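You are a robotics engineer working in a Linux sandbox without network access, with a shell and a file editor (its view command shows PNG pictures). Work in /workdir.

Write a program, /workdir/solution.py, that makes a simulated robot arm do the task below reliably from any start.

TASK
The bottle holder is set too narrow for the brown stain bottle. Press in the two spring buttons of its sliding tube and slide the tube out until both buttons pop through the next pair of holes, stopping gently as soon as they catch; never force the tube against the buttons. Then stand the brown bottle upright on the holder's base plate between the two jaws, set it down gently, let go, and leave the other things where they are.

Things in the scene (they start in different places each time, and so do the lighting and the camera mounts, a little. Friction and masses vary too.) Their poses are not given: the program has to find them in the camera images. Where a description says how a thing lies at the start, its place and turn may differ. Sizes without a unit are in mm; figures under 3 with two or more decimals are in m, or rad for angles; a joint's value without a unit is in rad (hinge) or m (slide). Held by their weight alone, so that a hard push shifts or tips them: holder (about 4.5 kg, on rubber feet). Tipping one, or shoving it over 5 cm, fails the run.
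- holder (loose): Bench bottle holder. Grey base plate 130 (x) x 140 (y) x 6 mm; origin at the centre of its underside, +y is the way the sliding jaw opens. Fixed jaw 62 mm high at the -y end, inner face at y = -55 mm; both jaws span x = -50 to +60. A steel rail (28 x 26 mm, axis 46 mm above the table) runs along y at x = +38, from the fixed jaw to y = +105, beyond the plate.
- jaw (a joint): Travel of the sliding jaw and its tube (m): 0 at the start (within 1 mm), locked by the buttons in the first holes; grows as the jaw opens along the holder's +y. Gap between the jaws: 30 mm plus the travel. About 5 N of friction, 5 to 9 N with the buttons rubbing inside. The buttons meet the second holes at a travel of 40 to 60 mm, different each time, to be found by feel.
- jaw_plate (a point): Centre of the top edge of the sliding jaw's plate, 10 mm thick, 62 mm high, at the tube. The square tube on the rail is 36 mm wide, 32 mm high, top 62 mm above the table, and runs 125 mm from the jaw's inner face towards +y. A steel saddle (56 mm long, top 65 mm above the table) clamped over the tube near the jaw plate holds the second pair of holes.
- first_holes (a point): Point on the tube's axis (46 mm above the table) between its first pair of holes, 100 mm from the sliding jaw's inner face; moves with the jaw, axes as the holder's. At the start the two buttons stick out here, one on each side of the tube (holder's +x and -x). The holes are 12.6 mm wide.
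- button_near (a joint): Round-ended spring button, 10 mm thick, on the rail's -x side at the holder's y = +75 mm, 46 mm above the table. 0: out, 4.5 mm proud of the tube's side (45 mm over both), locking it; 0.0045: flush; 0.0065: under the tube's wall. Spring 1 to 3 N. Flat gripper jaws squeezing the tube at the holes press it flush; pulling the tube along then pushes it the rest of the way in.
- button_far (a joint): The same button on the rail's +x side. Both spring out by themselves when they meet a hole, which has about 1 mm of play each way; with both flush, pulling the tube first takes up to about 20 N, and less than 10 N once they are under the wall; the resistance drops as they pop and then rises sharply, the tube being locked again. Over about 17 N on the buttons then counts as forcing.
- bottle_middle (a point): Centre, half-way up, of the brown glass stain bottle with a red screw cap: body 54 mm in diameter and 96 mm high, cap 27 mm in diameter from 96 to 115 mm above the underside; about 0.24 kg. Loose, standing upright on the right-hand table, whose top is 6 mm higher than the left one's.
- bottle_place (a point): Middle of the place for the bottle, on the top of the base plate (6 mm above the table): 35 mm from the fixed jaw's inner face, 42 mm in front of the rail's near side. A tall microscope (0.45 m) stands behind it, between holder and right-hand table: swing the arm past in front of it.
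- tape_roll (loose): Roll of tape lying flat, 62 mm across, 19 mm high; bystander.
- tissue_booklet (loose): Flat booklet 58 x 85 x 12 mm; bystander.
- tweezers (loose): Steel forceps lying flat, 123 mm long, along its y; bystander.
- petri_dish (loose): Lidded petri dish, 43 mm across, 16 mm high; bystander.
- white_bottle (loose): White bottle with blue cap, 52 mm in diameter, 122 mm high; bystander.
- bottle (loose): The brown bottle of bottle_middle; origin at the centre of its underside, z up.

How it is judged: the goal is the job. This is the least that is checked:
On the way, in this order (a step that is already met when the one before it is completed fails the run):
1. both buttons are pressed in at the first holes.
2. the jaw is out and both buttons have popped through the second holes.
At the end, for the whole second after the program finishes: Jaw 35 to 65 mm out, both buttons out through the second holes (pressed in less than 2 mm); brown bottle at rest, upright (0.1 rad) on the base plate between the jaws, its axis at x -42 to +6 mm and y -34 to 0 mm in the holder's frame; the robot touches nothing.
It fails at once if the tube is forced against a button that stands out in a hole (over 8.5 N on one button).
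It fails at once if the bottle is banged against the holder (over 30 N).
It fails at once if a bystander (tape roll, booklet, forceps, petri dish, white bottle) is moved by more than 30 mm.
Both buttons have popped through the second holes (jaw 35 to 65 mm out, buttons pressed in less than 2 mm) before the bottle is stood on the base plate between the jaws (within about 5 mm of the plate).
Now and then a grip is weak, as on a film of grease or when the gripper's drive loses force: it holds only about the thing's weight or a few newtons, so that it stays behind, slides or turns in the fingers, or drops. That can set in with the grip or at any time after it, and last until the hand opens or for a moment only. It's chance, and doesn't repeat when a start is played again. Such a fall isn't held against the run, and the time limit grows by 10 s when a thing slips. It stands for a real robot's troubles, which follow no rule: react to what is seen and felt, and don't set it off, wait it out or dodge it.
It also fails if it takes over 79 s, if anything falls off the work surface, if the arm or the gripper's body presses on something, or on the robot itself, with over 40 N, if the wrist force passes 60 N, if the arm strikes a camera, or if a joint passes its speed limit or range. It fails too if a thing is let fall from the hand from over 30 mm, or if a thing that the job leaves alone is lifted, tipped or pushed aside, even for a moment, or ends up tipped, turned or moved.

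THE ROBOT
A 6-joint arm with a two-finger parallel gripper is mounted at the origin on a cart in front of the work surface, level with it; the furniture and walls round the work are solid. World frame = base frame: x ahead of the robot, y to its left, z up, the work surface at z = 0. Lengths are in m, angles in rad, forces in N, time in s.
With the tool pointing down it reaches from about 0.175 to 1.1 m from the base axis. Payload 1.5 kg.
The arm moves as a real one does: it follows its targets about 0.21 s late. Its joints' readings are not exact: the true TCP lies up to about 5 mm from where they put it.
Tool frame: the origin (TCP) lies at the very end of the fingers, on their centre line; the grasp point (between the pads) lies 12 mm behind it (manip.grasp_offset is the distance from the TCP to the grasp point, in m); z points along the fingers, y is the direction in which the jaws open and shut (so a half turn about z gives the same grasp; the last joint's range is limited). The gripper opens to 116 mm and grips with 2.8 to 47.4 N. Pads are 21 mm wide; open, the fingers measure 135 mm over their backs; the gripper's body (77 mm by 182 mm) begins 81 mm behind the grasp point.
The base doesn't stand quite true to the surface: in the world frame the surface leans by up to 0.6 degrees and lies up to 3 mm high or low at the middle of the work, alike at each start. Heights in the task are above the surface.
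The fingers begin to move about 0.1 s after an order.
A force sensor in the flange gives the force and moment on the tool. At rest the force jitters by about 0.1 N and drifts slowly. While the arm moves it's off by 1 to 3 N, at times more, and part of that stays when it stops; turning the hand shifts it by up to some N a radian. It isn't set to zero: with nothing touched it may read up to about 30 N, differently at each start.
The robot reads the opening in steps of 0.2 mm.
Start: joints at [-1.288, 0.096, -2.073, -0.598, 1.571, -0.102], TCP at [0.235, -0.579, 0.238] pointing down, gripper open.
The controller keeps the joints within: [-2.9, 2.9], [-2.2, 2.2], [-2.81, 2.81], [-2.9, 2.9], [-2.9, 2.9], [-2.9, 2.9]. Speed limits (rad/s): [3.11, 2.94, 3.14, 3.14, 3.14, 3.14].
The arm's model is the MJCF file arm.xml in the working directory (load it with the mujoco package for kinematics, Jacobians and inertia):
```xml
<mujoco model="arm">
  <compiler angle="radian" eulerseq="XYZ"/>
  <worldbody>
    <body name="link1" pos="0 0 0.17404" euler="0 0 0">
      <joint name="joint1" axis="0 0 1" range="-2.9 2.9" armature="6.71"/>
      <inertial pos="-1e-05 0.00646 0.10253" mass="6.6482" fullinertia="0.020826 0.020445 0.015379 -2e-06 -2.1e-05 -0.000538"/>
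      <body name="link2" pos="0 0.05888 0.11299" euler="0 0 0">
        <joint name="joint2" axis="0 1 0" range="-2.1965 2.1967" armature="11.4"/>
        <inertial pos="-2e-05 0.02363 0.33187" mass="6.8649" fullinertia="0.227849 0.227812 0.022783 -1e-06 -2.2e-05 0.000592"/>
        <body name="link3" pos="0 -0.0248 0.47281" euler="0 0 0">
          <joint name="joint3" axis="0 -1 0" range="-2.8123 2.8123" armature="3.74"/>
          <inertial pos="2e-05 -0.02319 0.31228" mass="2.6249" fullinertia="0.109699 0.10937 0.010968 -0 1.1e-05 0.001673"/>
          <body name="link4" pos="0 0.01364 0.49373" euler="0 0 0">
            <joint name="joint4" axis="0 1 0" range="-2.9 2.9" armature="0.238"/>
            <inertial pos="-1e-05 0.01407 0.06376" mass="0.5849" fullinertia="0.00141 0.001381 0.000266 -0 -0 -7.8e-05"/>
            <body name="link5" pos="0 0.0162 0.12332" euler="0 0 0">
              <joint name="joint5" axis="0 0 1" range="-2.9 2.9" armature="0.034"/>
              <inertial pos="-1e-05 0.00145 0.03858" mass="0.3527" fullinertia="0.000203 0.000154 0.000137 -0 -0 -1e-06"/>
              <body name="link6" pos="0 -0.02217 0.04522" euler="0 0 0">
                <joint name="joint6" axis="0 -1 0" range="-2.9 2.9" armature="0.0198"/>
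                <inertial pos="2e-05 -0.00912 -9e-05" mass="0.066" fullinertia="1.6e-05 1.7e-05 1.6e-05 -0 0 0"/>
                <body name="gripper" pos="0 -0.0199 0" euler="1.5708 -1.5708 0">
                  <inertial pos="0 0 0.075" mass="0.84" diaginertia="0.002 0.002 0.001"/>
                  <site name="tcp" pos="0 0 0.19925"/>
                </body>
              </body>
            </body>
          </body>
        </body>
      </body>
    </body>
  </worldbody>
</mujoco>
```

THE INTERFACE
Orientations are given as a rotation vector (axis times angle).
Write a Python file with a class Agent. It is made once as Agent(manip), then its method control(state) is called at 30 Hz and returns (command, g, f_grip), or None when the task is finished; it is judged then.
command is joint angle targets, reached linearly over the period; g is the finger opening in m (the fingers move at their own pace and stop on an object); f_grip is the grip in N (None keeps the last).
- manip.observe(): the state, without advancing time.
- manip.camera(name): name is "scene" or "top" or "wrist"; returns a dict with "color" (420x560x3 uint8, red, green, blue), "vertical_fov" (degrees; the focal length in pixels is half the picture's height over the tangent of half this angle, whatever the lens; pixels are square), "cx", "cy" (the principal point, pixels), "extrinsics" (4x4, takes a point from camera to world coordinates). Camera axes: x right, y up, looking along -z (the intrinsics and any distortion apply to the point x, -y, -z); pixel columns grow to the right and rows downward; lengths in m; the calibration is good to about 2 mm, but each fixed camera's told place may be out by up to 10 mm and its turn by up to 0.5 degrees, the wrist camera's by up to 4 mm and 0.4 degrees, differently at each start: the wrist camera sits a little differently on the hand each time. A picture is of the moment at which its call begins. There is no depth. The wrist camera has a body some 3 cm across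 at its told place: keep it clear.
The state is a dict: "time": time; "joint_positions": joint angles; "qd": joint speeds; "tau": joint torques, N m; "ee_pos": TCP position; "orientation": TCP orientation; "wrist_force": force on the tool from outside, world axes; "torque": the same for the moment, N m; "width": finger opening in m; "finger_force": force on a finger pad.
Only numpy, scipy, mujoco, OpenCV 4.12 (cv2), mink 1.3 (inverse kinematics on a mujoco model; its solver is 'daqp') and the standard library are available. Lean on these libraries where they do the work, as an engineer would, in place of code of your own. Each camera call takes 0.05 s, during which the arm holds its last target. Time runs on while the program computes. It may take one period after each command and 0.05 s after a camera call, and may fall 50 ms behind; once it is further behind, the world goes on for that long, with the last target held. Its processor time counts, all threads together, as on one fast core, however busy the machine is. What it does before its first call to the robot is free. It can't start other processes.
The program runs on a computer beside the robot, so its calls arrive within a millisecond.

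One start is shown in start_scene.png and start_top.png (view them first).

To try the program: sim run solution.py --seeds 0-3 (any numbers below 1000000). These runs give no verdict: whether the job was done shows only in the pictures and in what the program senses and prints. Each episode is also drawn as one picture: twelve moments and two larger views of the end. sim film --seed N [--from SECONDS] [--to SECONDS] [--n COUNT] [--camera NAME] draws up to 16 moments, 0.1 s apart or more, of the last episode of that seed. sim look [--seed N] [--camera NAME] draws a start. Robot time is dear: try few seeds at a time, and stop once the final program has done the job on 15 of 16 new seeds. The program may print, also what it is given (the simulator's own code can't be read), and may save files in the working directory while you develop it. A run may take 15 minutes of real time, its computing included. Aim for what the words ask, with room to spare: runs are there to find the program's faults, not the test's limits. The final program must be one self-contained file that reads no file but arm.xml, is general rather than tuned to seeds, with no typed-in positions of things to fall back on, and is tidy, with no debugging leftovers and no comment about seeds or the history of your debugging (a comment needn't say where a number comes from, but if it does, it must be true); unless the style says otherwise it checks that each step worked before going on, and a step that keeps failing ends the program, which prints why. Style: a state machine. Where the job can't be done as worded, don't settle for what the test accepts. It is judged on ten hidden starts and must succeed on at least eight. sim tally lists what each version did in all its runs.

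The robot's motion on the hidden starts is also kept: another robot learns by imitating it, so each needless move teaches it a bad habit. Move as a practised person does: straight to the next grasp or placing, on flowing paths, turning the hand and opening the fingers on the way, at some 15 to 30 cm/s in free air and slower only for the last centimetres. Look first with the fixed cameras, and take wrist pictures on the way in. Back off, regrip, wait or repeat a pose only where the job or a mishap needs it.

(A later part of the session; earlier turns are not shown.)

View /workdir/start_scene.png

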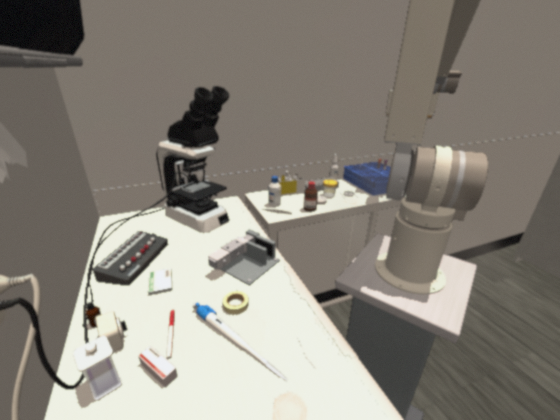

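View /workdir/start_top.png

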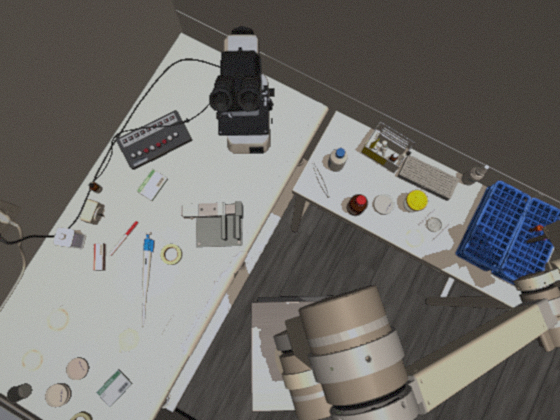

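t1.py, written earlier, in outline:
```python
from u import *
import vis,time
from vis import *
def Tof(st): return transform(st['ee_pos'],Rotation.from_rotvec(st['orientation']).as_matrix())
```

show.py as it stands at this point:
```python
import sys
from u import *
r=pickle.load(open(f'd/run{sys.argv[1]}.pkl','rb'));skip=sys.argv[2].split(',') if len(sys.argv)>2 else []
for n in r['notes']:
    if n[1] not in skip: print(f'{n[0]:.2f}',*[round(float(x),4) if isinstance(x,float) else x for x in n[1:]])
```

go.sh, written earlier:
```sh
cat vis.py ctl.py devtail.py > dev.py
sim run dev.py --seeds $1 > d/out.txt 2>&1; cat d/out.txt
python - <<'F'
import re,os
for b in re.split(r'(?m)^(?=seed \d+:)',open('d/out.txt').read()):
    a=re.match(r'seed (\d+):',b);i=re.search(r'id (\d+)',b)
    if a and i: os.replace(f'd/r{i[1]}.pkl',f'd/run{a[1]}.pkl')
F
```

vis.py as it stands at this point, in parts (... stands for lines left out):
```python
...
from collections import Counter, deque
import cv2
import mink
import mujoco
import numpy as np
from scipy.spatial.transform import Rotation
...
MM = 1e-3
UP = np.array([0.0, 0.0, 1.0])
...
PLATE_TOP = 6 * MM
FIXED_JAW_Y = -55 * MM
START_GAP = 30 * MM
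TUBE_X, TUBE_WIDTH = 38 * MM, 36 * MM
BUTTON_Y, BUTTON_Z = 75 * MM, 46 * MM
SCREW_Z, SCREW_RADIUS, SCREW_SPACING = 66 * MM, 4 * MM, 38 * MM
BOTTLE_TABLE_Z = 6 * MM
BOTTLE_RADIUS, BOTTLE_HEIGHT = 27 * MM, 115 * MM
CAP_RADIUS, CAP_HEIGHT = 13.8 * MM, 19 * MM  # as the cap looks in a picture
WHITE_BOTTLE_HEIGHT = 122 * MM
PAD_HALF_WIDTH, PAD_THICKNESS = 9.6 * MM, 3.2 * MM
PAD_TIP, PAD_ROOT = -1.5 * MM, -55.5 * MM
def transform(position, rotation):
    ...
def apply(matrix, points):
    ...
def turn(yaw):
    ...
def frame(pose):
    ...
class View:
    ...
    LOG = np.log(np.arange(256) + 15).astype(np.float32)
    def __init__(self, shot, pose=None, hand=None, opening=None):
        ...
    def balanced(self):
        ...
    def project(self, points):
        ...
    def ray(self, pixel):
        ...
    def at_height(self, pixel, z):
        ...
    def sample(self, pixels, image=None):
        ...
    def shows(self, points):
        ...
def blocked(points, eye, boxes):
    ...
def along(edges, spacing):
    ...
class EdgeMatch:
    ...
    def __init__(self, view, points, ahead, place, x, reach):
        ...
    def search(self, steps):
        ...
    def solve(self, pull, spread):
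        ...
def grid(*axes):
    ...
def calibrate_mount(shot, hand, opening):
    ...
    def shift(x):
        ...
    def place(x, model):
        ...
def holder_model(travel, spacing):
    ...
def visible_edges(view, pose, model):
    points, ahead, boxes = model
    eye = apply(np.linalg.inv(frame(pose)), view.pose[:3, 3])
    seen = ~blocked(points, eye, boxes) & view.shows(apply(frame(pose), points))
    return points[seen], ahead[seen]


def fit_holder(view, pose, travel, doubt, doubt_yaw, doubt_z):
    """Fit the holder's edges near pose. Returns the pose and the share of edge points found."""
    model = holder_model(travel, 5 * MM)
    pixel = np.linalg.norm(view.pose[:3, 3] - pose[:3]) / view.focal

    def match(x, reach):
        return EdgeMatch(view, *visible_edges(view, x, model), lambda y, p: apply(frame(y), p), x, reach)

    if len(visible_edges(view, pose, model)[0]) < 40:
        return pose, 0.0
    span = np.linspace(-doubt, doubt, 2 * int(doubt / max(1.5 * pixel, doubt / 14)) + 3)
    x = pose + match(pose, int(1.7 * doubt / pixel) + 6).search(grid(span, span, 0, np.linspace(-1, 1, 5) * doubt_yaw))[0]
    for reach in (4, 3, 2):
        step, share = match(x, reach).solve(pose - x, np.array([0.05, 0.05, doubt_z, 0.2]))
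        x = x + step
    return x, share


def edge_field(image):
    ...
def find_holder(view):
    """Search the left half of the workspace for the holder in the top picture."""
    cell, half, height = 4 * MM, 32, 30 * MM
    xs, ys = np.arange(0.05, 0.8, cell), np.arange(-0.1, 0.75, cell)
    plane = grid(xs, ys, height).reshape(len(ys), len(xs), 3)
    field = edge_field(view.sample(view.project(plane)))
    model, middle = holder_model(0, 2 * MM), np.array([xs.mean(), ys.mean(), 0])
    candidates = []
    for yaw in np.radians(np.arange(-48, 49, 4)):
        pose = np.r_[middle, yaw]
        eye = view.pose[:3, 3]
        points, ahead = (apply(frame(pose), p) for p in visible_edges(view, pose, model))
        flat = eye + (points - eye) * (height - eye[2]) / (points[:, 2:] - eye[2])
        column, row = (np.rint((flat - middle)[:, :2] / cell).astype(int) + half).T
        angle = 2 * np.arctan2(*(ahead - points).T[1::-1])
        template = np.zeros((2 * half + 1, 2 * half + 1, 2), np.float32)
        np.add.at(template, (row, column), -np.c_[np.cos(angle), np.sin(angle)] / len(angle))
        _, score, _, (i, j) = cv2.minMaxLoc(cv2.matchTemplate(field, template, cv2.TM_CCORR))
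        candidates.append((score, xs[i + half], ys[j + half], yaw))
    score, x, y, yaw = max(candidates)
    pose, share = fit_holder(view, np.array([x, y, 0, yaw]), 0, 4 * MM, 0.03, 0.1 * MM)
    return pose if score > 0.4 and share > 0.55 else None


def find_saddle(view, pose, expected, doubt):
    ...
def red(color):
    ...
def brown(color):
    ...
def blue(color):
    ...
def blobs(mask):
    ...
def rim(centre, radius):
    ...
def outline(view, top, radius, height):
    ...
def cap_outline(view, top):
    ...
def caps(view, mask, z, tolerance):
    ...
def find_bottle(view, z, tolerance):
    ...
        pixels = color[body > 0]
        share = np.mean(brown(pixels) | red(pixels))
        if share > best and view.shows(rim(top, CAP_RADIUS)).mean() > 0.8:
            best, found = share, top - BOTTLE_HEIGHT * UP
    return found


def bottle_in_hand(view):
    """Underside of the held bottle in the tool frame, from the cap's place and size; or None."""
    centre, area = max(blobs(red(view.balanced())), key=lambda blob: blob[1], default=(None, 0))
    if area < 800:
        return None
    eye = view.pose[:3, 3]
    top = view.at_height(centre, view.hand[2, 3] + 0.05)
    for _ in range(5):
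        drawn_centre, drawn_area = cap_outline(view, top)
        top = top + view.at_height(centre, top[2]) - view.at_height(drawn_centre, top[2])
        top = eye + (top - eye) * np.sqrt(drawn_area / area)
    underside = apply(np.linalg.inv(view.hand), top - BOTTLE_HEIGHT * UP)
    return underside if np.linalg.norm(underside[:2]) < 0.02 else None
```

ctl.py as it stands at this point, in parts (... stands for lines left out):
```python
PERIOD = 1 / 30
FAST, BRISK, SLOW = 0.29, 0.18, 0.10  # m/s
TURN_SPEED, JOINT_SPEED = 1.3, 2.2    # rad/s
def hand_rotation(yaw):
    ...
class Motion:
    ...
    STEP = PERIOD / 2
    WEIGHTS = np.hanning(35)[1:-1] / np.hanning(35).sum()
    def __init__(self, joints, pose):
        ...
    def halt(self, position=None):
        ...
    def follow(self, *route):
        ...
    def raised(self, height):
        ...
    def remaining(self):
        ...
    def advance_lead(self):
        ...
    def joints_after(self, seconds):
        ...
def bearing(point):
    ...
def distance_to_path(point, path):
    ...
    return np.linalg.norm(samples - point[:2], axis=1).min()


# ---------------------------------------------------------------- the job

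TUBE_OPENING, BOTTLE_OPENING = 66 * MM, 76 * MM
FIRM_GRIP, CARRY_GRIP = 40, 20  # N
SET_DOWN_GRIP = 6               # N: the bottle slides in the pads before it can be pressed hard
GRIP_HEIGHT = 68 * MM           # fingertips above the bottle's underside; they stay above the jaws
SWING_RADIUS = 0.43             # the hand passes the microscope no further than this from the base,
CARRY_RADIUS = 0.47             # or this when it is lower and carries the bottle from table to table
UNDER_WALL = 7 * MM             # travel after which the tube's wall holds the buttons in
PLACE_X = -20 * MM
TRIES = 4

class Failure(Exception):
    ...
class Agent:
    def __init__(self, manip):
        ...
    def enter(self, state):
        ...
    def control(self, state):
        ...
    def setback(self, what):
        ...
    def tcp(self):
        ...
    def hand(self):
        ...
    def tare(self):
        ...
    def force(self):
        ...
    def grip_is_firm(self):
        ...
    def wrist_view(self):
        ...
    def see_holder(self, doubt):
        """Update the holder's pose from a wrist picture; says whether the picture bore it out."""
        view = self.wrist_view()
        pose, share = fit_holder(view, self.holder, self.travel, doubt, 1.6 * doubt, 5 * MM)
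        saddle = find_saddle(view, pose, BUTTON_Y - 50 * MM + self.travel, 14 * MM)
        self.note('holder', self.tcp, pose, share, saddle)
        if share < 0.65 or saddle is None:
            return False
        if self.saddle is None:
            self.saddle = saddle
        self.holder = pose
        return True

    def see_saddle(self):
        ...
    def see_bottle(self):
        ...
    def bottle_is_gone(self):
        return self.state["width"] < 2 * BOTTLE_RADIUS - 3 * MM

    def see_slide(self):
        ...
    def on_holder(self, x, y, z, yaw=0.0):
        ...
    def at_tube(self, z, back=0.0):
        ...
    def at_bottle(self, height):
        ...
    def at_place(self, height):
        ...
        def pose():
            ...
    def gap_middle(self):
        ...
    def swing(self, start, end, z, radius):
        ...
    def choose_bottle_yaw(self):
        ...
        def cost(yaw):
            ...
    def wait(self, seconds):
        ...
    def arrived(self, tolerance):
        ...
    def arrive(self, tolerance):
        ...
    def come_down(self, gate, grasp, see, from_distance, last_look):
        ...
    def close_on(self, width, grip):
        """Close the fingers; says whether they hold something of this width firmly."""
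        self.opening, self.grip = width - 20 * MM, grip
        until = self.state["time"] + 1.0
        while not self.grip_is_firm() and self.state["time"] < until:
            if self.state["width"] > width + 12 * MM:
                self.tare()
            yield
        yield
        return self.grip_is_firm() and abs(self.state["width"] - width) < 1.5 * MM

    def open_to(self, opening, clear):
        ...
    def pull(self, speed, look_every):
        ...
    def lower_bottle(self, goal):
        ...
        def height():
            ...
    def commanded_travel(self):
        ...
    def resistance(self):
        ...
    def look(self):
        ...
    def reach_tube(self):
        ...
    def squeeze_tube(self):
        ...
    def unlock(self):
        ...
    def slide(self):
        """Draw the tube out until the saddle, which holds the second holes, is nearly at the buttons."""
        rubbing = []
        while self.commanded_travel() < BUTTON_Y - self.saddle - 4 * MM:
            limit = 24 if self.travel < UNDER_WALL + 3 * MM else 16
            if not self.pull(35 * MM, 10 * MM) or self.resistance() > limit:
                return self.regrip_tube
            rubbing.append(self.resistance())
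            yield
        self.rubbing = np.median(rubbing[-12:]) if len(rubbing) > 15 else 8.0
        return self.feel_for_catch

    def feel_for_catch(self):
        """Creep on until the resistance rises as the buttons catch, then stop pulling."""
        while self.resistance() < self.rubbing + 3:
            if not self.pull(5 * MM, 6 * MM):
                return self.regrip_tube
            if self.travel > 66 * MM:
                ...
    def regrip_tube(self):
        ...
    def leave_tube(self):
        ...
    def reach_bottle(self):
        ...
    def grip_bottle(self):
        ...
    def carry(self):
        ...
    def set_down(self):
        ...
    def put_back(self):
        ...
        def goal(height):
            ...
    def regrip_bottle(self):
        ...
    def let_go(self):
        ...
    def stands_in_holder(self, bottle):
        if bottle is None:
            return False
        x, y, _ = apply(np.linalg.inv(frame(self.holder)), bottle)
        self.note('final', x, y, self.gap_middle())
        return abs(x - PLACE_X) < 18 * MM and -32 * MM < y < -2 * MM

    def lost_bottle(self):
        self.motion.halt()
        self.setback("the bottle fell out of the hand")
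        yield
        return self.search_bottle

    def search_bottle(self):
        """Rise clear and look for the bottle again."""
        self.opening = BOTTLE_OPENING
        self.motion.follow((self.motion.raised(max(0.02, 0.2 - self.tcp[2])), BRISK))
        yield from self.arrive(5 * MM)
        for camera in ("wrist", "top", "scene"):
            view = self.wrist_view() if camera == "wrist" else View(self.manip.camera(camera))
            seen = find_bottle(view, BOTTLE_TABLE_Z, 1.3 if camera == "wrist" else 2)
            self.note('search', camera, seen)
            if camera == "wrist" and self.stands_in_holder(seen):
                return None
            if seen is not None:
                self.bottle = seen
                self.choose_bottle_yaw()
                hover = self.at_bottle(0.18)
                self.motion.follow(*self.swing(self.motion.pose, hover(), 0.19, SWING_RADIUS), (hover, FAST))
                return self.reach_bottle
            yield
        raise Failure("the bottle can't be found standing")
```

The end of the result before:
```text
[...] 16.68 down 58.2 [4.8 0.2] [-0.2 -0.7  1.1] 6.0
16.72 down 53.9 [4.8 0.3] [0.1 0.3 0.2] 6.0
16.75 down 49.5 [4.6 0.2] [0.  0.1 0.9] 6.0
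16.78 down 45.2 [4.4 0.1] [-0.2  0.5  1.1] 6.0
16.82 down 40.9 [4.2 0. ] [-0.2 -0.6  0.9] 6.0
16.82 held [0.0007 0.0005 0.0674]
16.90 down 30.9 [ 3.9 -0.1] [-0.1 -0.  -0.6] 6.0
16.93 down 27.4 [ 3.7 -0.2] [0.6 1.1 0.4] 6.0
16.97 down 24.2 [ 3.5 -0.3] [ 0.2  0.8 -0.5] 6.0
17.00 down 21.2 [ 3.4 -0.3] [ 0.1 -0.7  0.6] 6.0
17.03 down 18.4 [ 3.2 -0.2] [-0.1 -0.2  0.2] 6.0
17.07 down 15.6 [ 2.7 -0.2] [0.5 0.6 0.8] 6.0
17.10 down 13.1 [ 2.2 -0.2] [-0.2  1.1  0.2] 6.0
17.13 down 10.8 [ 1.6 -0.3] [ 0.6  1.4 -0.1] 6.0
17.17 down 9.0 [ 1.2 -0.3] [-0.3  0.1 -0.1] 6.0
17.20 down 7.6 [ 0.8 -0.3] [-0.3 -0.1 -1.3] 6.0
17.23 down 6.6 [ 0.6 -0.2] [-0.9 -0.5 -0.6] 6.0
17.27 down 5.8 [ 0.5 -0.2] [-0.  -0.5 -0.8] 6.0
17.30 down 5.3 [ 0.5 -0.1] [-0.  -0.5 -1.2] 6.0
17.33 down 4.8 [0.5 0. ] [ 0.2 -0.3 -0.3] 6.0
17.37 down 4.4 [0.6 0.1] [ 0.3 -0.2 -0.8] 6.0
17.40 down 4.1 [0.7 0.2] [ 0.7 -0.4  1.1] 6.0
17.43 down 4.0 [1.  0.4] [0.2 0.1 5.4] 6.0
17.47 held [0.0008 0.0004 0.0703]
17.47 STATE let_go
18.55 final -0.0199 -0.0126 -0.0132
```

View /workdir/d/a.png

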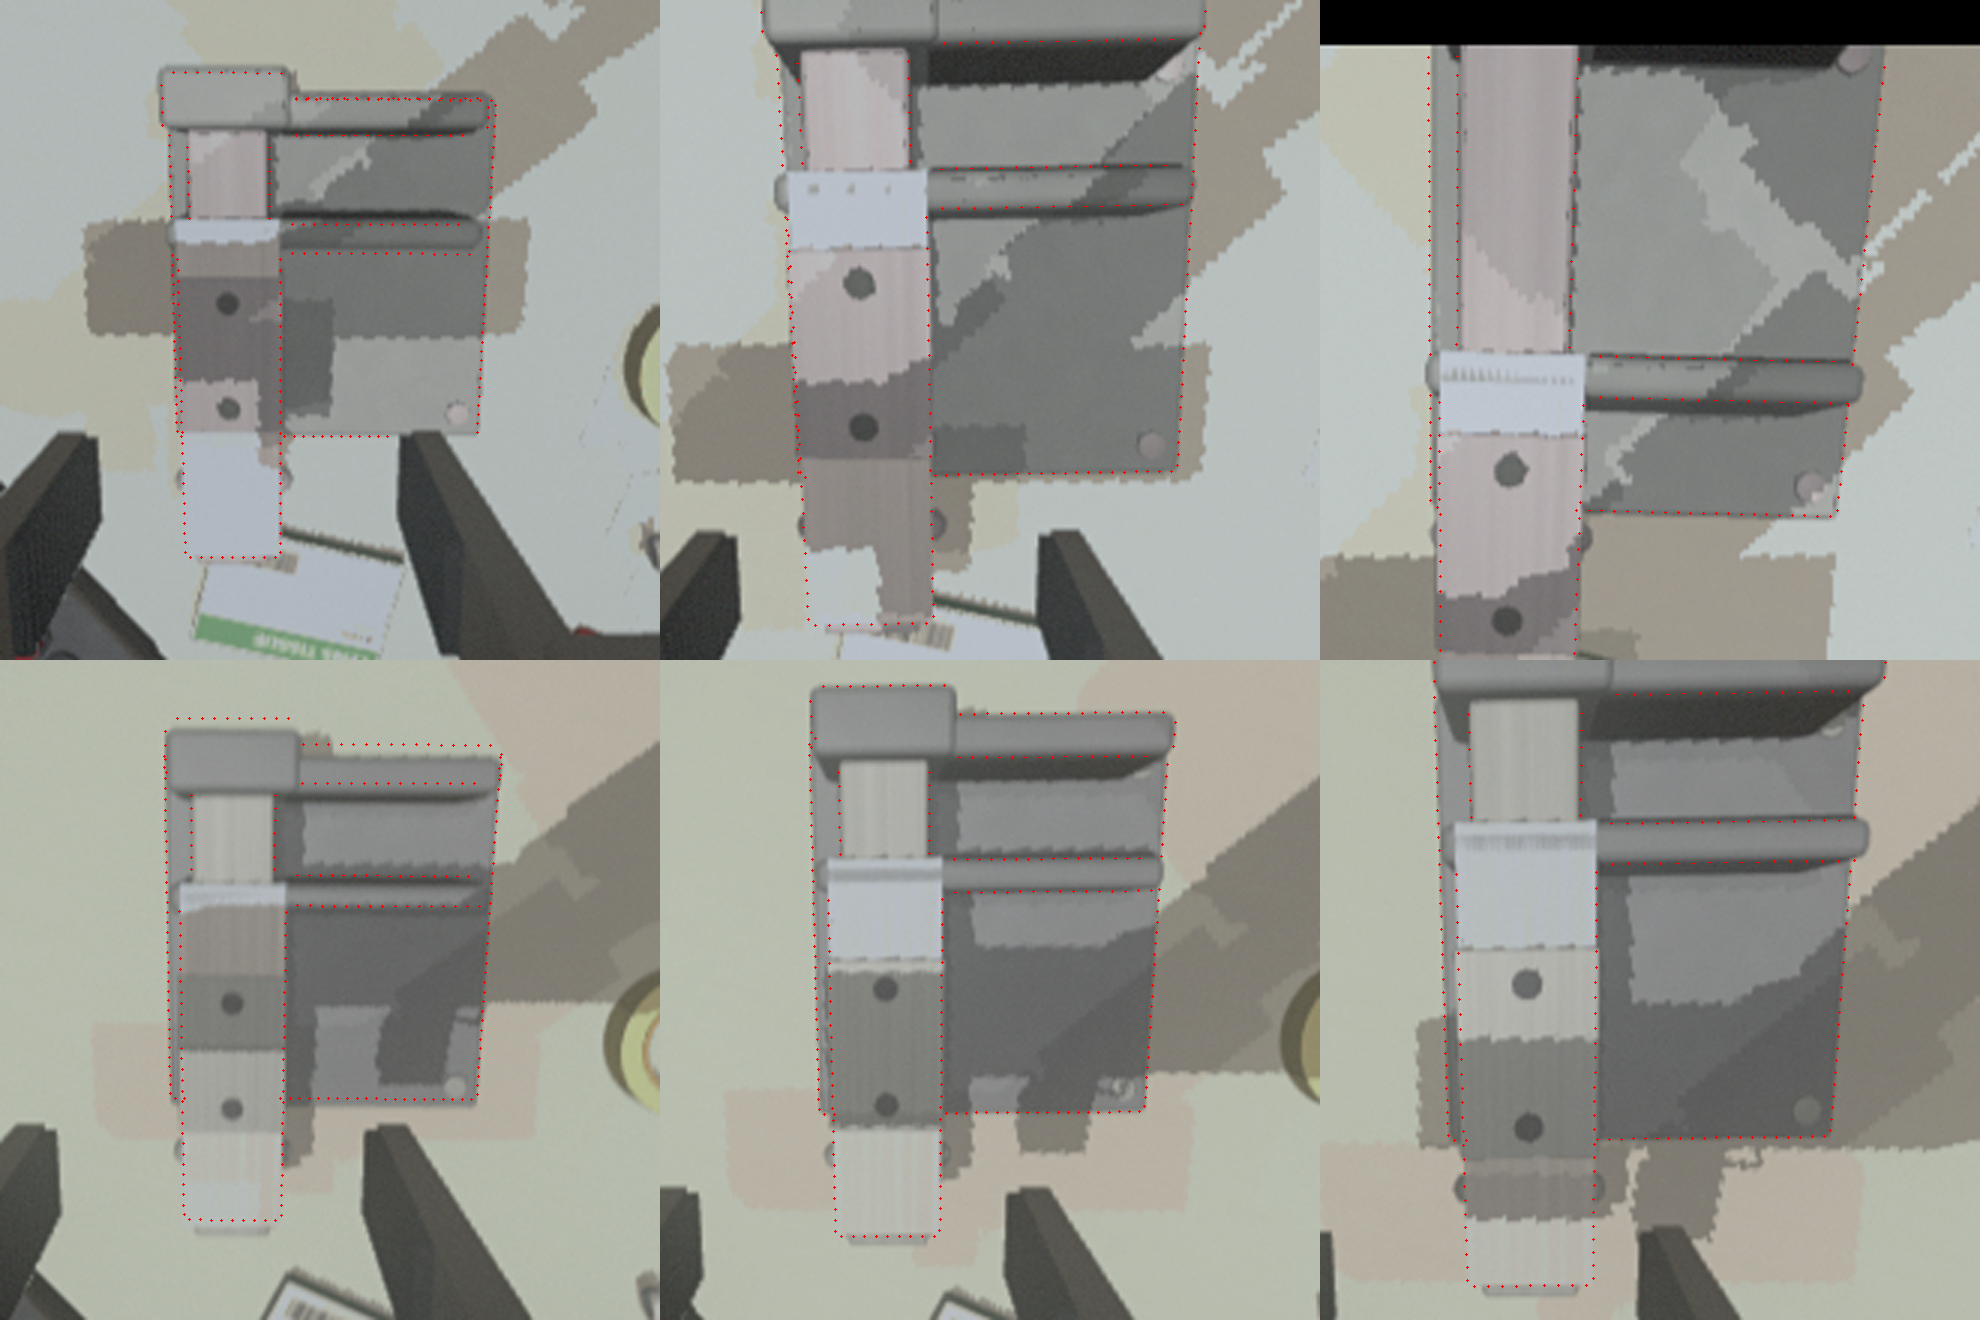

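```bash
cd /workdir; python - <<'E'
v=open('vis.py').read()
a=v.index("    span = np.linspace(-doubt, doubt, 2 *");b=v.index("    for reach in (4, 3, 2):")
v=v[:a]+'''    x, unit = pose, np.linspace(-1, 1, 5)
    if doubt > 5 * MM:
        span = np.arange(-doubt, doubt, 1.5 * MM)
        x = x + match(x, int(1.7 * doubt / pixel) + 6).search(grid(span, span, 0, unit * 0.03))[0]
    span = np.linspace(-4, 4, 11) * MM
    x = x + match(x, int(8 * MM / pixel) + 5).search(grid(span, span, unit * doubt_z, unit * 0.02))[0]
'''+v[b:]
v=v.replace("travel, doubt, doubt_yaw, doubt_z)","travel, doubt, doubt_z)").replace("0, 4 * MM, 0.03, 0.1 * MM)","0, 4 * MM, 0.1 * MM)")
open('vis.py','w').write(v)
s=open('ctl.py').read()
s=s.replace("doubt, 1.6 * doubt, 5 * MM)","doubt, 7 * MM if doubt > 5 * MM else 2 * MM)").replace("SET_DOWN_GRIP = 6 ","SET_DOWN_GRIP = 8 ")
open('ctl.py','w').write(s)
E
cat > t5.py <<'E'
from t1 import *
import glob
rng=np.random.default_rng(0)
for f in sorted(glob.glob('d/run*.pkl')):
    r=pickle.load(open(f,'rb'));N=[n for n in r['notes'] if n[1]=='holder'];ref=[n for n in N if n[0]<6][-1][3]
    c=[p for p in r['pics'] if abs(p['st']['time']-N[0][0])<1e-6][0];H=c['extrinsics']@np.linalg.inv(r['told']);v=View(c,H@r['mount'],H,c['st']['width'])
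    out=[];t=time.time()
    for k in range(20):
        p0=ref+[*rng.uniform(-.018,.018,2),-ref[2],rng.uniform(-.03,.03)];p,sh=fit_holder(v,p0,0,.025,.007);out.append([np.hypot(*(p-ref)[:2])*1e3,sh])
    out=np.array(out);L=r['log'];T=[n[0] for n in r['notes'] if n[1]=='STATE' and n[2]=='let_go'][-1]
    z=np.array([l[0]['wrist_force'][2] for l in L if T-.5<l[0]['time']<T+.3])
    print(f,np.sort(out[:,0])[[0,10,-2,-1]].round(1),out[out[:,0]>2,1].round(2),out[out[:,0]<2,1].min().round(2),round((time.time()-t)/20,3),'setdown',(z.max()-np.median(z[:8])).round(1))
    cl=[]
    for st,*_ in L:
        R=Rotation.from_rotvec(st['orientation']).as_matrix();Q=st['ee_pos']+np.array([[a,b,-.13] for a in(-.039,.039) for b in(-.091,0,.091)]+[[.085,.008,-.18]])@R.T
        cl.append((np.hypot(np.maximum(.62-Q[:,0],0),np.maximum(np.abs(Q[:,1]-.16)-.075,0)).min().round(3),round(st['time'],1),st['ee_pos'].round(2).tolist()))
    print('    ',min(cl))
E
OMP_NUM_THREADS=1 python t5.py
```

```text
d/run0.pkl [0.4 0.4 0.4 0.4] [] 0.93 0.032 setdown 17.2
     (np.float64(0.059), 10.9, [0.47, 0.05, 0.18])
d/run1.pkl [0.4 0.4 0.4 0.5] [] 0.78 0.029 setdown 12.9
     (np.float64(0.058), 12.3, [0.46, 0.23, 0.17])
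d/run2.pkl [0.7 0.8 0.8 0.8] [] 0.91 0.03 setdown 12.6
     (np.float64(0.039), 3.8, [0.5, 0.29, 0.19])
d/run3.pkl [0.6 0.6 0.6 0.6] [] 0.86 0.024 setdown 11.7
     (np.float64(0.048), 3.8, [0.48, 0.28, 0.19])
d/run4.pkl [0.5 0.5 0.5 0.5] [] 0.89 0.024 setdown 11.5
     (np.float64(0.031), 11.0, [0.49, 0.27, 0.15])
d/run5.pkl [0.3 0.3 0.3 0.3] [] 0.9 0.024 setdown 11.7
     (np.float64(0.04), 3.8, [0.49, 0.29, 0.19])
d/run6.pkl [0.5 0.5 0.6 0.6] [] 0.86 0.024 setdown 13.4
     (np.float64(0.038), 14.1, [0.54, -0.02, 0.15])
d/run7.pkl [0.5 0.5 0.5 0.5] [] 0.86 0.024 setdown 12.7
     (np.float64(0.04), 3.8, [0.49, 0.29, 0.19])
d/run8.pkl [0.8 0.8 0.9 0.9] [] 0.81 0.024 setdown 10.4
     (np.float64(0.078), 10.9, [0.44, 0.23, 0.15])
d/run9.pkl [0.6 0.6 0.6 0.6] [] 0.89 0.025 setdown 13.1
     (np.float64(0.025), 3.9, [0.52, 0.3, 0.19])
```

```bash
cd /workdir; sed -i 's/SET_DOWN_GRIP = 8 /SET_DOWN_GRIP = 6 /' ctl.py
cat > inj.py <<'E'


_Logged = Agent
IDS = {92507:0, 40468:1, 39685:2, 87278:3, 70350:4, 28450:5, 88721:6, 43516:7, 16102:8, 29778:9}
class Agent(_Logged):
    t0 = None; over = False; sname = ''
    def enter(s, state):
        s.sname = state.__name__; super().enter(state)
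    def control(s, st):
        spec = None
        if len(s.pics) > 1: spec = INJECT.get(IDS.get(int(abs(s.pics[1]['extrinsics'][0, 3]) * 1e7) % 100000))
        if spec and s.t0 is None and spec[0](s): s.t0 = st['time']; s.z0 = s.tcp[2]; print('inject', spec[1], round(s.t0, 2), s.tcp.round(3))
        on = s.t0 is not None and not s.over
        if on:
            mode = spec[1]
            if st['time'] - s.t0 > spec[2] or s.opening > .06 or (mode == 'behind' and s.tcp[2] - s.z0 > .028): s.over = True; on = False
        if on and mode != 'drive':
            st = dict(st, finger_force=s.grip, width=min(st['width'], .0535))
        r = super().control(st)
        if r and on and s.opening < .06:
            r = (r[0], r[1], 2.8) if mode in ('grease', 'drive') else (r[0], .056, r[2])
        return r
E
cat > cfg.py <<'E'
INJECT = {0: (lambda s: s.sname == 'unlock', 'grease', 99),
          1: (lambda s: s.sname == 'feel_for_catch' and s.travel > .051, 'grease', 99),
          2: (lambda s: s.sname == 'slide' and s.travel > .015, 'drive', .3),
          3: (lambda s: s.sname == 'carry', 'behind', 99),
          4: (lambda s: s.sname == 'carry' and s.tcp[1] > -.15, 'drop', .25),
          5: (lambda s: s.sname == 'set_down' and s.tcp[1] > .13, 'drop', .25)}
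E
sed 's/devtail.py >/devtail.py inj.py cfg.py >/' go.sh > goi.sh; sh goi.sh 0-5 | grep -v drawn; python summ.py 0 1 2 3 4 5 | grep -v -E "holder|micro"
```

View /workdir/d/a.png

```text
seed 0: ran (20.3 s)
  peaks (forces smoothed over 0.04 s; joint_speed as a share of its limit): {'wrist_N': 17.97, 'joint_speed': 0.46}
  printed:
    inject grease 5.52 [0.407 0.368 0.041]
    5.7 s: the grip on the tube didn't draw it out
    id 92507
seed 1: ran (24.95 s)
  peaks (forces smoothed over 0.04 s; joint_speed as a share of its limit): {'wrist_N': 15.76, 'joint_speed': 0.32}
  printed:
    inject grease 9.62 [0.498 0.479 0.042]
    10.6 s: the grip on the tube didn't draw it out
    id 40468
seed 2: ran (21.18 s)
  peaks (forces smoothed over 0.04 s; joint_speed as a share of its limit): {'wrist_N': 19.07, 'joint_speed': 0.44}
  printed:
    inject drive 6.85 [0.516 0.387 0.041]
    6.9 s: the grip on the tube didn't draw it out
    id 39685
seed 3: ran (21.17 s, 0.06 s of it while the program computed)
  peaks (forces smoothed over 0.04 s; joint_speed as a share of its limit): {'wrist_N': 13.45, 'joint_speed': 0.42}
  printed:
    inject behind 13.14 [ 0.522 -0.107  0.075]
    13.5 s: the bottle is slipping
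    id 87278
seed 4: ran (21.83 s)
  peaks (forces smoothed over 0.04 s; joint_speed as a share of its limit): {'wrist_N': 16.15, 'joint_speed': 0.39}
  printed:
    inject drop 14.78 [ 0.48  -0.144  0.147]
    15.3 s: the bottle fell out of the hand
    19.3 s: the hand didn't get down round the bottle
    Giving up: the bottle can't be found standing
    id 70350
seed 5: stopped at 16.09 s: the force at the wrist passed 60 N (16.09 s, 0.05 s of it while the program computed)
  peaks (forces smoothed over 0.04 s; joint_speed as a share of its limit): {'wrist_N': 60.19, 'joint_speed': 0.4}
  printed:
    inject drop 15.37 [0.453 0.135 0.174]
    15.8 s: the bottle fell out of the hand
6 run
== 0 look@0.0 reach_tube@0.1 squeeze_tube@5.0 unlock@5.4 regrip_tube@5.7 squeeze_tube@6.1 unlock@6.5 slide@7.3 feel_for_catch@8.1 leave_tube@9.6 reach_bottle@10.7 grip_bottle@13.6 carry@13.9 set_down@15.9 let_go@17.7
  pull max 12.3 10.0 x -1.4 7.7 z -9.7 13.7 catch [array([7.9552, 0.0014])] slip 0.0002
  bottle [array([ 0.5016, -0.1287,  0.006 ]), array([ 0.5017, -0.1286,  0.006 ])] held [[1.0, 0.4, 67.3], [2.2, 0.5, 66.8], [2.4, 0.5, 66.2], [1.5, 0.4, 66.1], [1.1, 0.4, 66.6], [1.4, 0.0, 67.5], [0.9, 0.5, 67.5], [0.8, 0.6, 67.8]]
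  down (np.float64(0.3), array([0.2, 0.1]), array([-0.6, -0.1,  3.7]), 6.0) maxdev 3.6 noise 1.6 final [array([-0.0201, -0.0174, -0.0184])]
== 1 look@0.0 reach_tube@0.1 squeeze_tube@5.3 unlock@5.7 slide@6.8 feel_for_catch@7.7 regrip_tube@10.6 squeeze_tube@11.5 unlock@11.9 slide@11.9 feel_for_catch@11.9 leave_tube@13.1 reach_bottle@14.2 grip_bottle@17.8 carry@18.1 set_down@20.5 let_go@22.4
  pull max 11.9 11.0 x -4.6 6.4 z -6.6 12.8 catch [array([8.    , 0.0013])] slip 0.0045
  bottle [array([ 0.4817, -0.2552,  0.006 ]), array([ 0.4814, -0.2528,  0.006 ])] held [[1.3, 0.4, 68.3], [2.3, 0.5, 68.5], [2.1, 0.5, 68.8], [1.7, 0.5, 67.1], [1.6, 0.5, 67.3], [2.2, 0.4, 67.2], [2.1, 0.3, 68.0], [1.0, 0.5, 68.2], [1.3, 0.4, 68.1]]
  down (np.float64(-0.0), array([0.3, 0.2]), array([-0.9, -0.5,  6.6]), 6.0) maxdev 4.4 noise 1.4 final [array([-0.0198, -0.0127, -0.0132])]
== 2 look@0.0 reach_tube@0.1 squeeze_tube@5.1 unlock@5.5 slide@6.4 regrip_tube@6.9 squeeze_tube@7.6 unlock@8.0 slide@8.0 feel_for_catch@8.7 leave_tube@10.3 reach_bottle@11.4 grip_bottle@14.5 carry@14.8 set_down@16.8 let_go@18.6
  pull max 14.2 11.3 x -5.6 6.7 z -6.7 15.8 catch [array([8.4202, 0.0018])] slip 0.0019
  bottle [array([ 0.4322, -0.1674,  0.006 ]), array([ 0.4314, -0.1666,  0.006 ])] held [[1.3, 0.5, 66.3], [2.5, 0.6, 66.2], [3.0, 0.7, 65.9], [1.6, 0.5, 66.1], [2.0, 0.2, 67.1], [1.5, 0.1, 67.9], [0.8, 0.8, 67.9], [0.9, 0.7, 67.9]]
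  down (np.float64(1.0), array([0.6, 0.3]), array([-1.7, -1.3,  7.2]), 6.0) maxdev 4.8 noise 1.9 final [array([-0.02  , -0.0154, -0.0164])]
== 3 look@0.0 reach_tube@0.2 squeeze_tube@5.0 unlock@5.4 slide@6.1 feel_for_catch@7.2 leave_tube@8.7 reach_bottle@9.8 grip_bottle@12.7 carry@13.1 put_back@13.5 regrip_bottle@13.9 grip_bottle@14.8 carry@15.2 set_down@16.8 let_go@18.6
  pull max 11.9 10.4 x -4.0 2.4 z -5.8 5.9 catch [array([7.5915, 0.0014])] slip 0.0008
  bottle [array([ 0.5217, -0.1068,  0.006 ]), array([ 0.5215, -0.1067,  0.006 ]), array([ 0.5216, -0.1068,  0.006 ])] held [[1.4, 0.4, 82.1], [5.1, 0.8, 73.4], [2.2, 1.0, 82.1], [2.1, 0.3, 66.4], [2.7, 0.4, 66.5], [2.1, 0.3, 66.2], [1.1, 0.4, 65.6], [0.9, 0.6, 65.7], [1.3, 0.6, 67.1], [1.1, 0.6, 67.0], [1.7, 0.6, 66.8]]
  down (np.float64(1.0), array([0.6, 0.2]), array([-0.6, -1. ,  6.1]), 6.0) maxdev 6.1 noise 1.7 final [array([-0.02  , -0.0124, -0.013 ])]
== 4 look@0.0 reach_tube@0.1 squeeze_tube@5.1 unlock@5.6 slide@6.2 feel_for_catch@7.3 leave_tube@8.8 reach_bottle@9.9 grip_bottle@13.3 carry@13.6 lost_bottle@15.3 search_bottle@15.3 reach_bottle@16.1 search_bottle@19.3
  pull max 13.8 10.3 x -6.7 6.4 z -9.3 9.1 catch [array([7.8854, 0.0018])] slip 0.0005
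  bottle [array([ 0.4857, -0.2315,  0.006 ]), array([ 0.4853, -0.2304,  0.006 ]), None, None, None, None, None, None, None, None, None, None, None, None] held [[0.7, 0.2, 69.3], [1.7, 0.3, 69.5], [1.8, 0.3, 69.1], [1.5, 0.3, 67.3], None]
== 5 look@0.0 reach_tube@0.1 squeeze_tube@5.0 unlock@5.4 slide@6.1 feel_for_catch@7.2 leave_tube@8.8 reach_bottle@9.9 grip_bottle@13.0 carry@13.3 set_down@15.2 let_go@17.1
  pull max 12.7 10.5 x -1.4 2.9 z -7.9 8.0 catch [array([7.7833, 0.0018])] slip 0.0002
  bottle [array([ 0.514 , -0.1834,  0.006 ]), array([ 0.5139, -0.1834,  0.006 ])] held [[1.1, 0.4, 67.7], [2.2, 0.5, 67.8], [2.2, 0.4, 67.7], [1.7, 0.4, 65.8], [1.3, 0.4, 66.5], [1.5, 0.2, 67.8], [0.9, 0.6, 67.3], [1.2, 0.5, 67.2]]
  down (np.float64(0.3), array([0.3, 0. ]), array([-0.9, -1.2,  4.6]), 6.0) maxdev 5.0 noise 1.4 final [array([-0.02  , -0.0119, -0.0126])]
```

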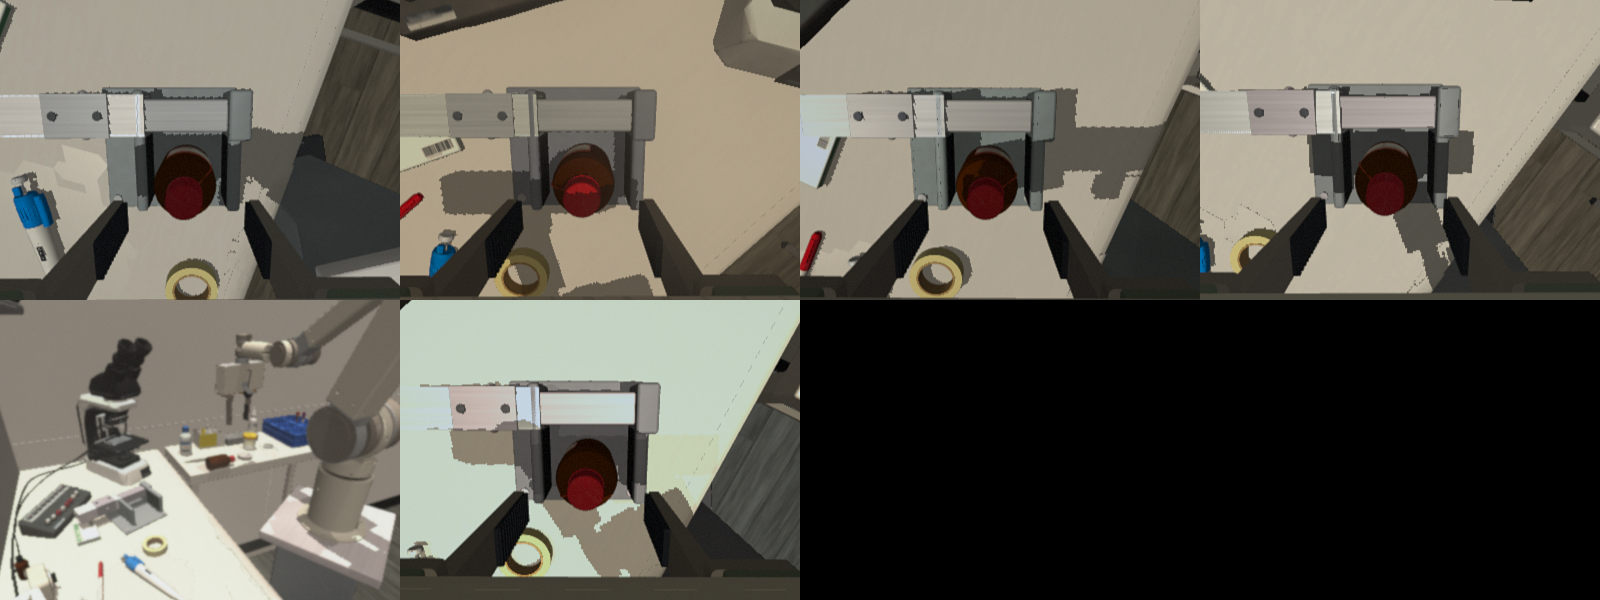

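```bash
cd /workdir; sim film --seed 5 --from 15.3 --to 16.1 --n 8 --camera scene;  sim film --seed 4 --from 14.8 --to 17.5 --n 12 --camera top
```

```text
picture: /workdir/pics/part_1_5.png
picture: /workdir/pics/part_2_4.png
```

View /workdir/pics/part_1_5.png

View /workdir/pics/part_2_4.png

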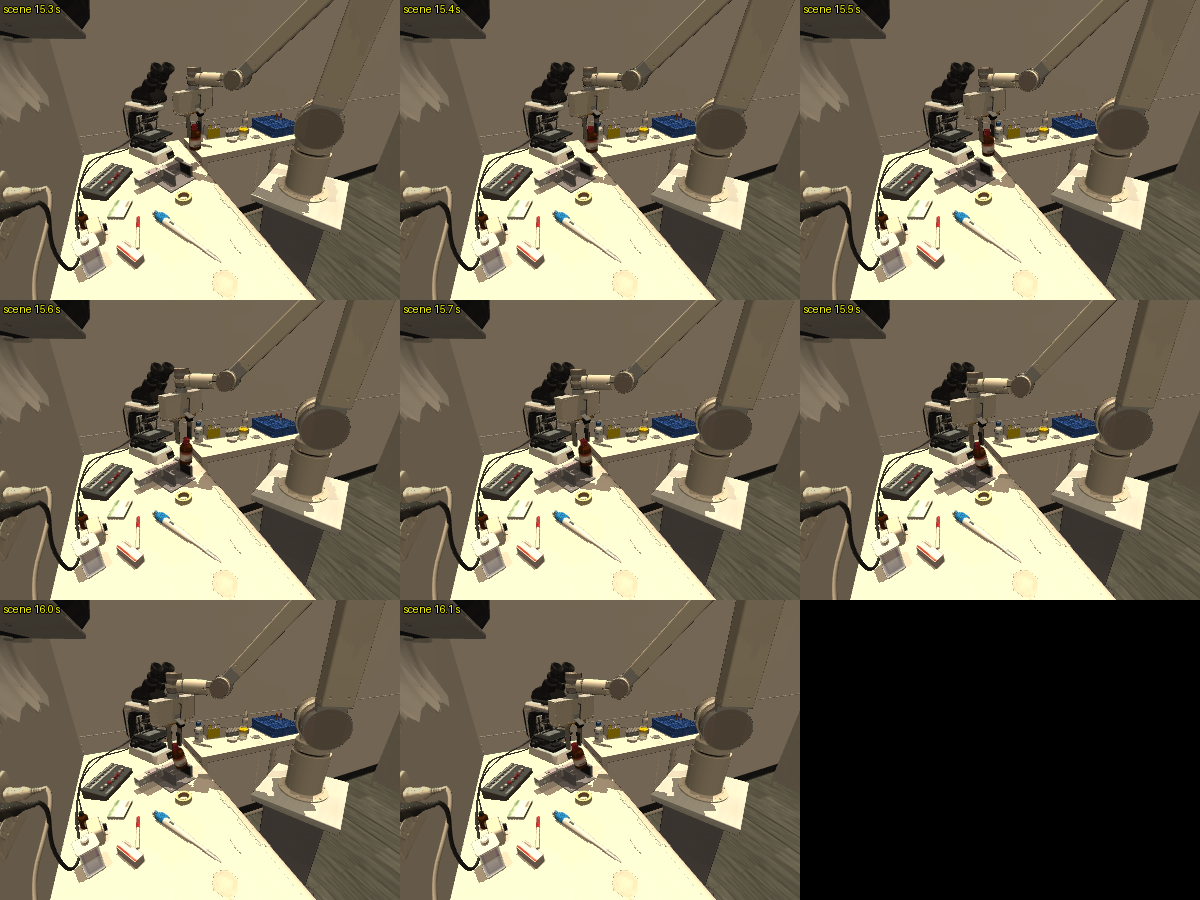

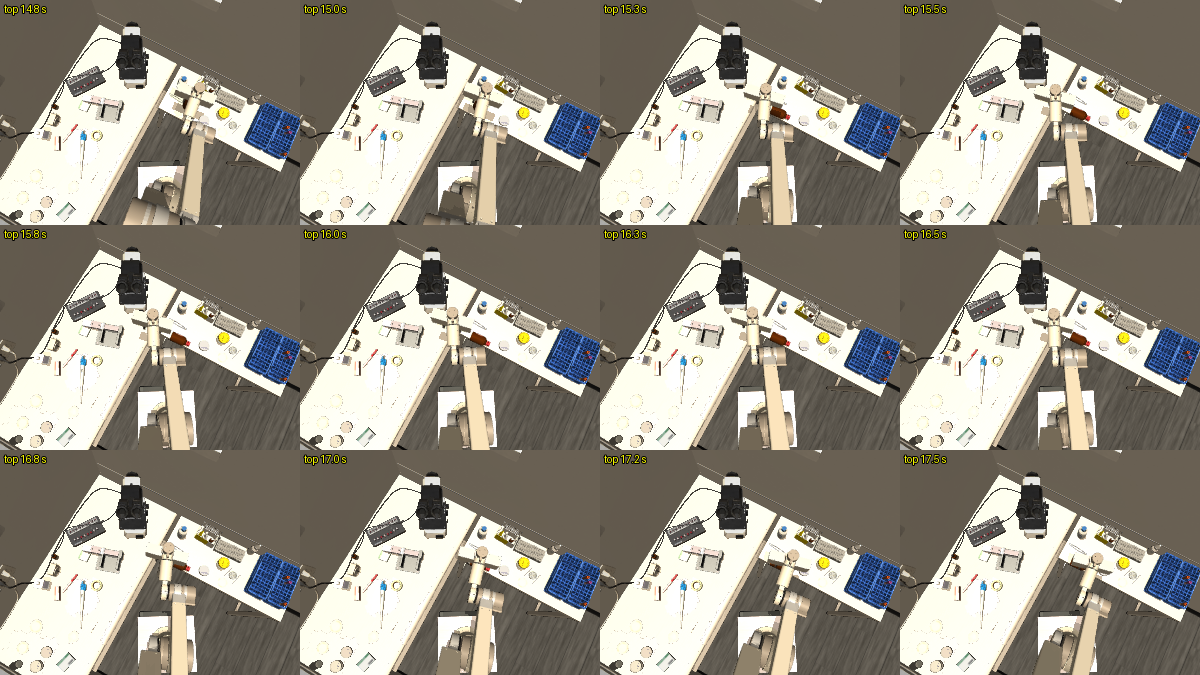

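```bash
cd /workdir; python - <<'E'
v=open('vis.py').read()
v=v.replace('''def bottle_in_hand(view):''','''def find_fallen_bottle(view, z):
    """Middle of the cap of the bottle lying at height z and the bearing of its axis, base to cap; or None."""
    color = view.balanced()
    glass = brown(color).astype(np.float32)
    body = grid(np.linspace(-0.1, -0.02, 17), np.linspace(-0.024, 0.024, 13), 0)
    angles = np.radians(np.arange(0, 360, 2))
    turned = np.array([body @ turn(angle).T for angle in angles])
    best, found = 0.3, None
    for centre, area in blobs(red(color)):
        cap = view.at_height(centre, z + BOTTLE_RADIUS)
        scale = view.focal / ((view.pose[:3, 3] - cap) @ view.pose[:3, 2])
        if 0.6 < area / (2 * CAP_RADIUS * CAP_HEIGHT * scale ** 2) < 2.2:
            shares = view.sample(view.project(cap + turned), glass).mean(axis=1)
            if shares.max() > best:
                weights = np.maximum(shares - 0.6 * shares.max(), 0)
                best, found = shares.max(), np.r_[cap, np.angle(weights @ np.exp(1j * angles))]
    return found


def bottle_in_hand(view):''')
open('vis.py','w').write(v)
s=open('ctl.py').read()
def rep(a,b):
    global s
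    assert s.count(a)==1,(s.count(a),a); s=s.replace(a,b)
rep('''        return self.state["width"] < 2 * BOTTLE_RADIUS - 3 * MM''','''        return self.state["width"] < 2 * BOTTLE_RADIUS - 3 * MM or self.state["finger_force"] < 0.3''')
s=s[:s.index("    def lost_bottle(self):")]+'''    def lost_bottle(self):
        """Stop coming down at once: the bottle may stand on a jaw, right under the fingers."""
        self.motion.halt(np.r_[self.motion.pose[:2], max(self.motion.pose[2], self.tcp[2] + 0.02)])
        self.opening = BOTTLE_OPENING
        self.setback("the bottle fell out of the hand")
        yield
        return self.search_bottle

    def search_bottle(self):
        """Rise clear and look for the bottle, standing or fallen."""
        self.opening = BOTTLE_OPENING
        self.motion.follow((self.motion.raised(max(0.01, 0.2 - self.motion.pose[2])), BRISK))
        yield from self.arrive(5 * MM)
        for camera in ("wrist", "top", "scene"):
            view = self.wrist_view() if camera == "wrist" else View(self.manip.camera(camera))
            standing = find_bottle(view, BOTTLE_TABLE_Z, 1.3 if camera == "wrist" else 2)
            self.fallen = find_fallen_bottle(view, BOTTLE_TABLE_Z)
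            self.note('search', camera, standing, self.fallen)
            if camera == "wrist" and self.stands_in_holder(standing):
                return None
            if camera == "wrist" and standing is not None:
                self.bottle = standing
                self.choose_bottle_yaw()
                self.motion.follow((self.at_bottle(0.18), FAST))
                return self.reach_bottle
            if camera == "wrist" and self.fallen is not None:
                return self.stand_up
            spot = standing if self.fallen is None else self.fallen
            if spot is not None:
                self.setback("the bottle isn't under the hand")
                above = np.r_[spot[:2], 0.2, bearing(spot) + np.pi / 2]
                self.motion.follow(*self.swing(self.motion.pose, above, 0.2, SWING_RADIUS), (above, FAST))
                yield from self.arrive(0.02)
                return self.search_bottle
            yield
        raise Failure("the bottle can't be found")

    def stand_up(self):
        """Pinch the fallen bottle's cap lightly and swing it up about the rim of its base."""
        def see(_):
            seen = find_fallen_bottle(self.wrist_view(), BOTTLE_TABLE_Z)
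            self.note('fallen', self.tcp, seen)
            if seen is not None:
                self.fallen = seen
            return seen is not None

        def at_cap(out, up):
            return lambda: np.r_[apply(frame(self.fallen), [out + 4 * MM, 0, up - 5 * MM]), yaw]

        self.setback("the bottle has fallen over")
        across = bearing(self.fallen) + np.pi / 2
        yaw = across + (self.fallen[3] - across) % np.pi - np.pi / 2
        self.opening = 2 * CAP_RADIUS + 20 * MM
        self.motion.follow((at_cap(0, 0.15), FAST), (at_cap(0, 0.07), BRISK))
        if ((yield from self.come_down(at_cap(0, 0.07), at_cap(0, 0), see, 0.03, 0.12))
                and (yield from self.close_on(2 * CAP_RADIUS, PIVOT_GRIP))):
            length = BOTTLE_HEIGHT - CAP_HEIGHT / 2
            rim_to_cap = (length + 1j * BOTTLE_RADIUS) * np.exp(1j * np.linspace(0, np.pi / 2, 12))
            self.motion.follow(*[(at_cap(p.real - length, p.imag - BOTTLE_RADIUS), SLOW) for p in rim_to_cap])
            yield from self.arrive(2 * MM)
        self.motion.halt(self.tcp)
        yield from self.open_to(BOTTLE_OPENING, 2 * CAP_RADIUS + 10 * MM)
        return self.search_bottle
'''
rep("GRIP_HEIGHT = 68","PIVOT_GRIP = 4                  # N: the cap can turn between the pads\nGRIP_HEIGHT = 68")
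rep("abs(self.state[\"width\"] - width) < 1.5 * MM","abs(self.state[\"width\"] - width) < 2 * MM")
open('ctl.py','w').write(s)
i=open('inj.py').read().replace("        if on and mode != 'drive':","        if on and mode != 'drive' and not (mode == 'drop' and st['time'] - s.t0 > .2):");open('inj.py','w').write(i)
E
cat > cfg.py <<'E'
INJECT = {4: (lambda s: s.sname == 'carry' and s.tcp[1] > -.15, 'drop', .25),
          5: (lambda s: s.sname == 'set_down' and s.tcp[1] > .13, 'drop', .25),
          7: (lambda s: s.sname == 'carry' and s.tcp[2] > .11, 'drop', .25),
          0: (lambda s: s.sname == 'set_down' and s.tcp[2] < .14, 'drop', .25)}
E
sh goi.sh 4,5,7,0 | grep -v drawn; for i in 4 5 7 0; do python show.py $i pull,down,held,saddle | awk '$1>14'; done
```

```text
seed 4: ran (24.09 s, 0.06 s of it while the program computed)
  peaks (forces smoothed over 0.04 s; joint_speed as a share of its limit): {'wrist_N': 16.13, 'joint_speed': 0.5}
  printed:
    inject drop 14.84 [ 0.479 -0.144  0.147]
    15.1 s: the bottle fell out of the hand
    15.8 s: the bottle has fallen over
    Giving up: the bottle can't be found
    id 70350
seed 5: ran (24.08 s, 0.07 s of it while the program computed)
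  peaks (forces smoothed over 0.04 s; joint_speed as a share of its limit): {'wrist_N': 13.77, 'joint_speed': 0.4}
  printed:
    inject drop 15.38 [0.453 0.135 0.174]
    15.6 s: the bottle fell out of the hand
    id 28450
seed 7: ran (23.27 s)
  peaks (forces smoothed over 0.04 s; joint_speed as a share of its limit): {'wrist_N': 16.19, 'joint_speed': 0.39}
  printed:
    inject drop 14.07 [ 0.519 -0.195  0.123]
    14.3 s: the bottle fell out of the hand
    id 43516
seed 0: stopped at 15.95 s: the force at the wrist passed 60 N (15.95 s, 0.05 s of it while the program computed)
  peaks (forces smoothed over 0.04 s; joint_speed as a share of its limit): {'wrist_N': 61.32, 'joint_speed': 0.46}
  printed:
    inject drop 15.67 [0.331 0.289 0.136]
4 run
15.06 STATE lost_bottle
15.09 STATE search_bottle
15.76 search wrist None [ 0.4123 -0.1358  0.033  -1.9843]
15.76 STATE stand_up
17.18 fallen [ 0.4257 -0.1143  0.1851] [ 0.4129 -0.1346  0.033  -2.0038]
17.76 fallen [ 0.4169 -0.1384  0.1182] [ 0.4132 -0.1349  0.033  -2.0059]
21.41 STATE search_bottle
22.44 search wrist None None
22.52 search top None None
22.61 search scene None None
15.32 STATE set_down
15.62 STATE lost_bottle
15.65 STATE search_bottle
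16.18 search wrist [0.4447 0.2709 0.006 ] None
16.18 final -0.0178 0.0011 -0.0126
16.18 STATE reach_bottle
16.18 bottle [0.4407 0.2511 0.2008] [0.4428 0.2464 0.006 ]
17.42 bottle [0.4457 0.2517 0.157 ] [0.4422 0.243  0.006 ]
18.20 STATE grip_bottle
18.57 STATE carry
19.68 STATE set_down
21.52 STATE let_go
22.63 final -0.0201 -0.0117 -0.0126
14.30 STATE lost_bottle
14.33 STATE search_bottle
15.07 search wrist [ 0.5144 -0.116   0.006 ] None
15.07 final 0.1028 -0.3816 -0.0176
15.07 STATE reach_bottle
15.07 bottle [ 0.4944 -0.0787  0.196 ] [ 0.5143 -0.116   0.006 ]
15.90 bottle [ 0.5161 -0.1125  0.1609] [ 0.5147 -0.1162  0.006 ]
16.68 STATE grip_bottle
17.05 STATE carry
18.73 STATE set_down
20.70 STATE let_go
21.82 final -0.0197 -0.0168 -0.0176
15.87 STATE set_down
17.73 STATE let_go
18.85 final -0.0201 -0.0174 -0.0184
```

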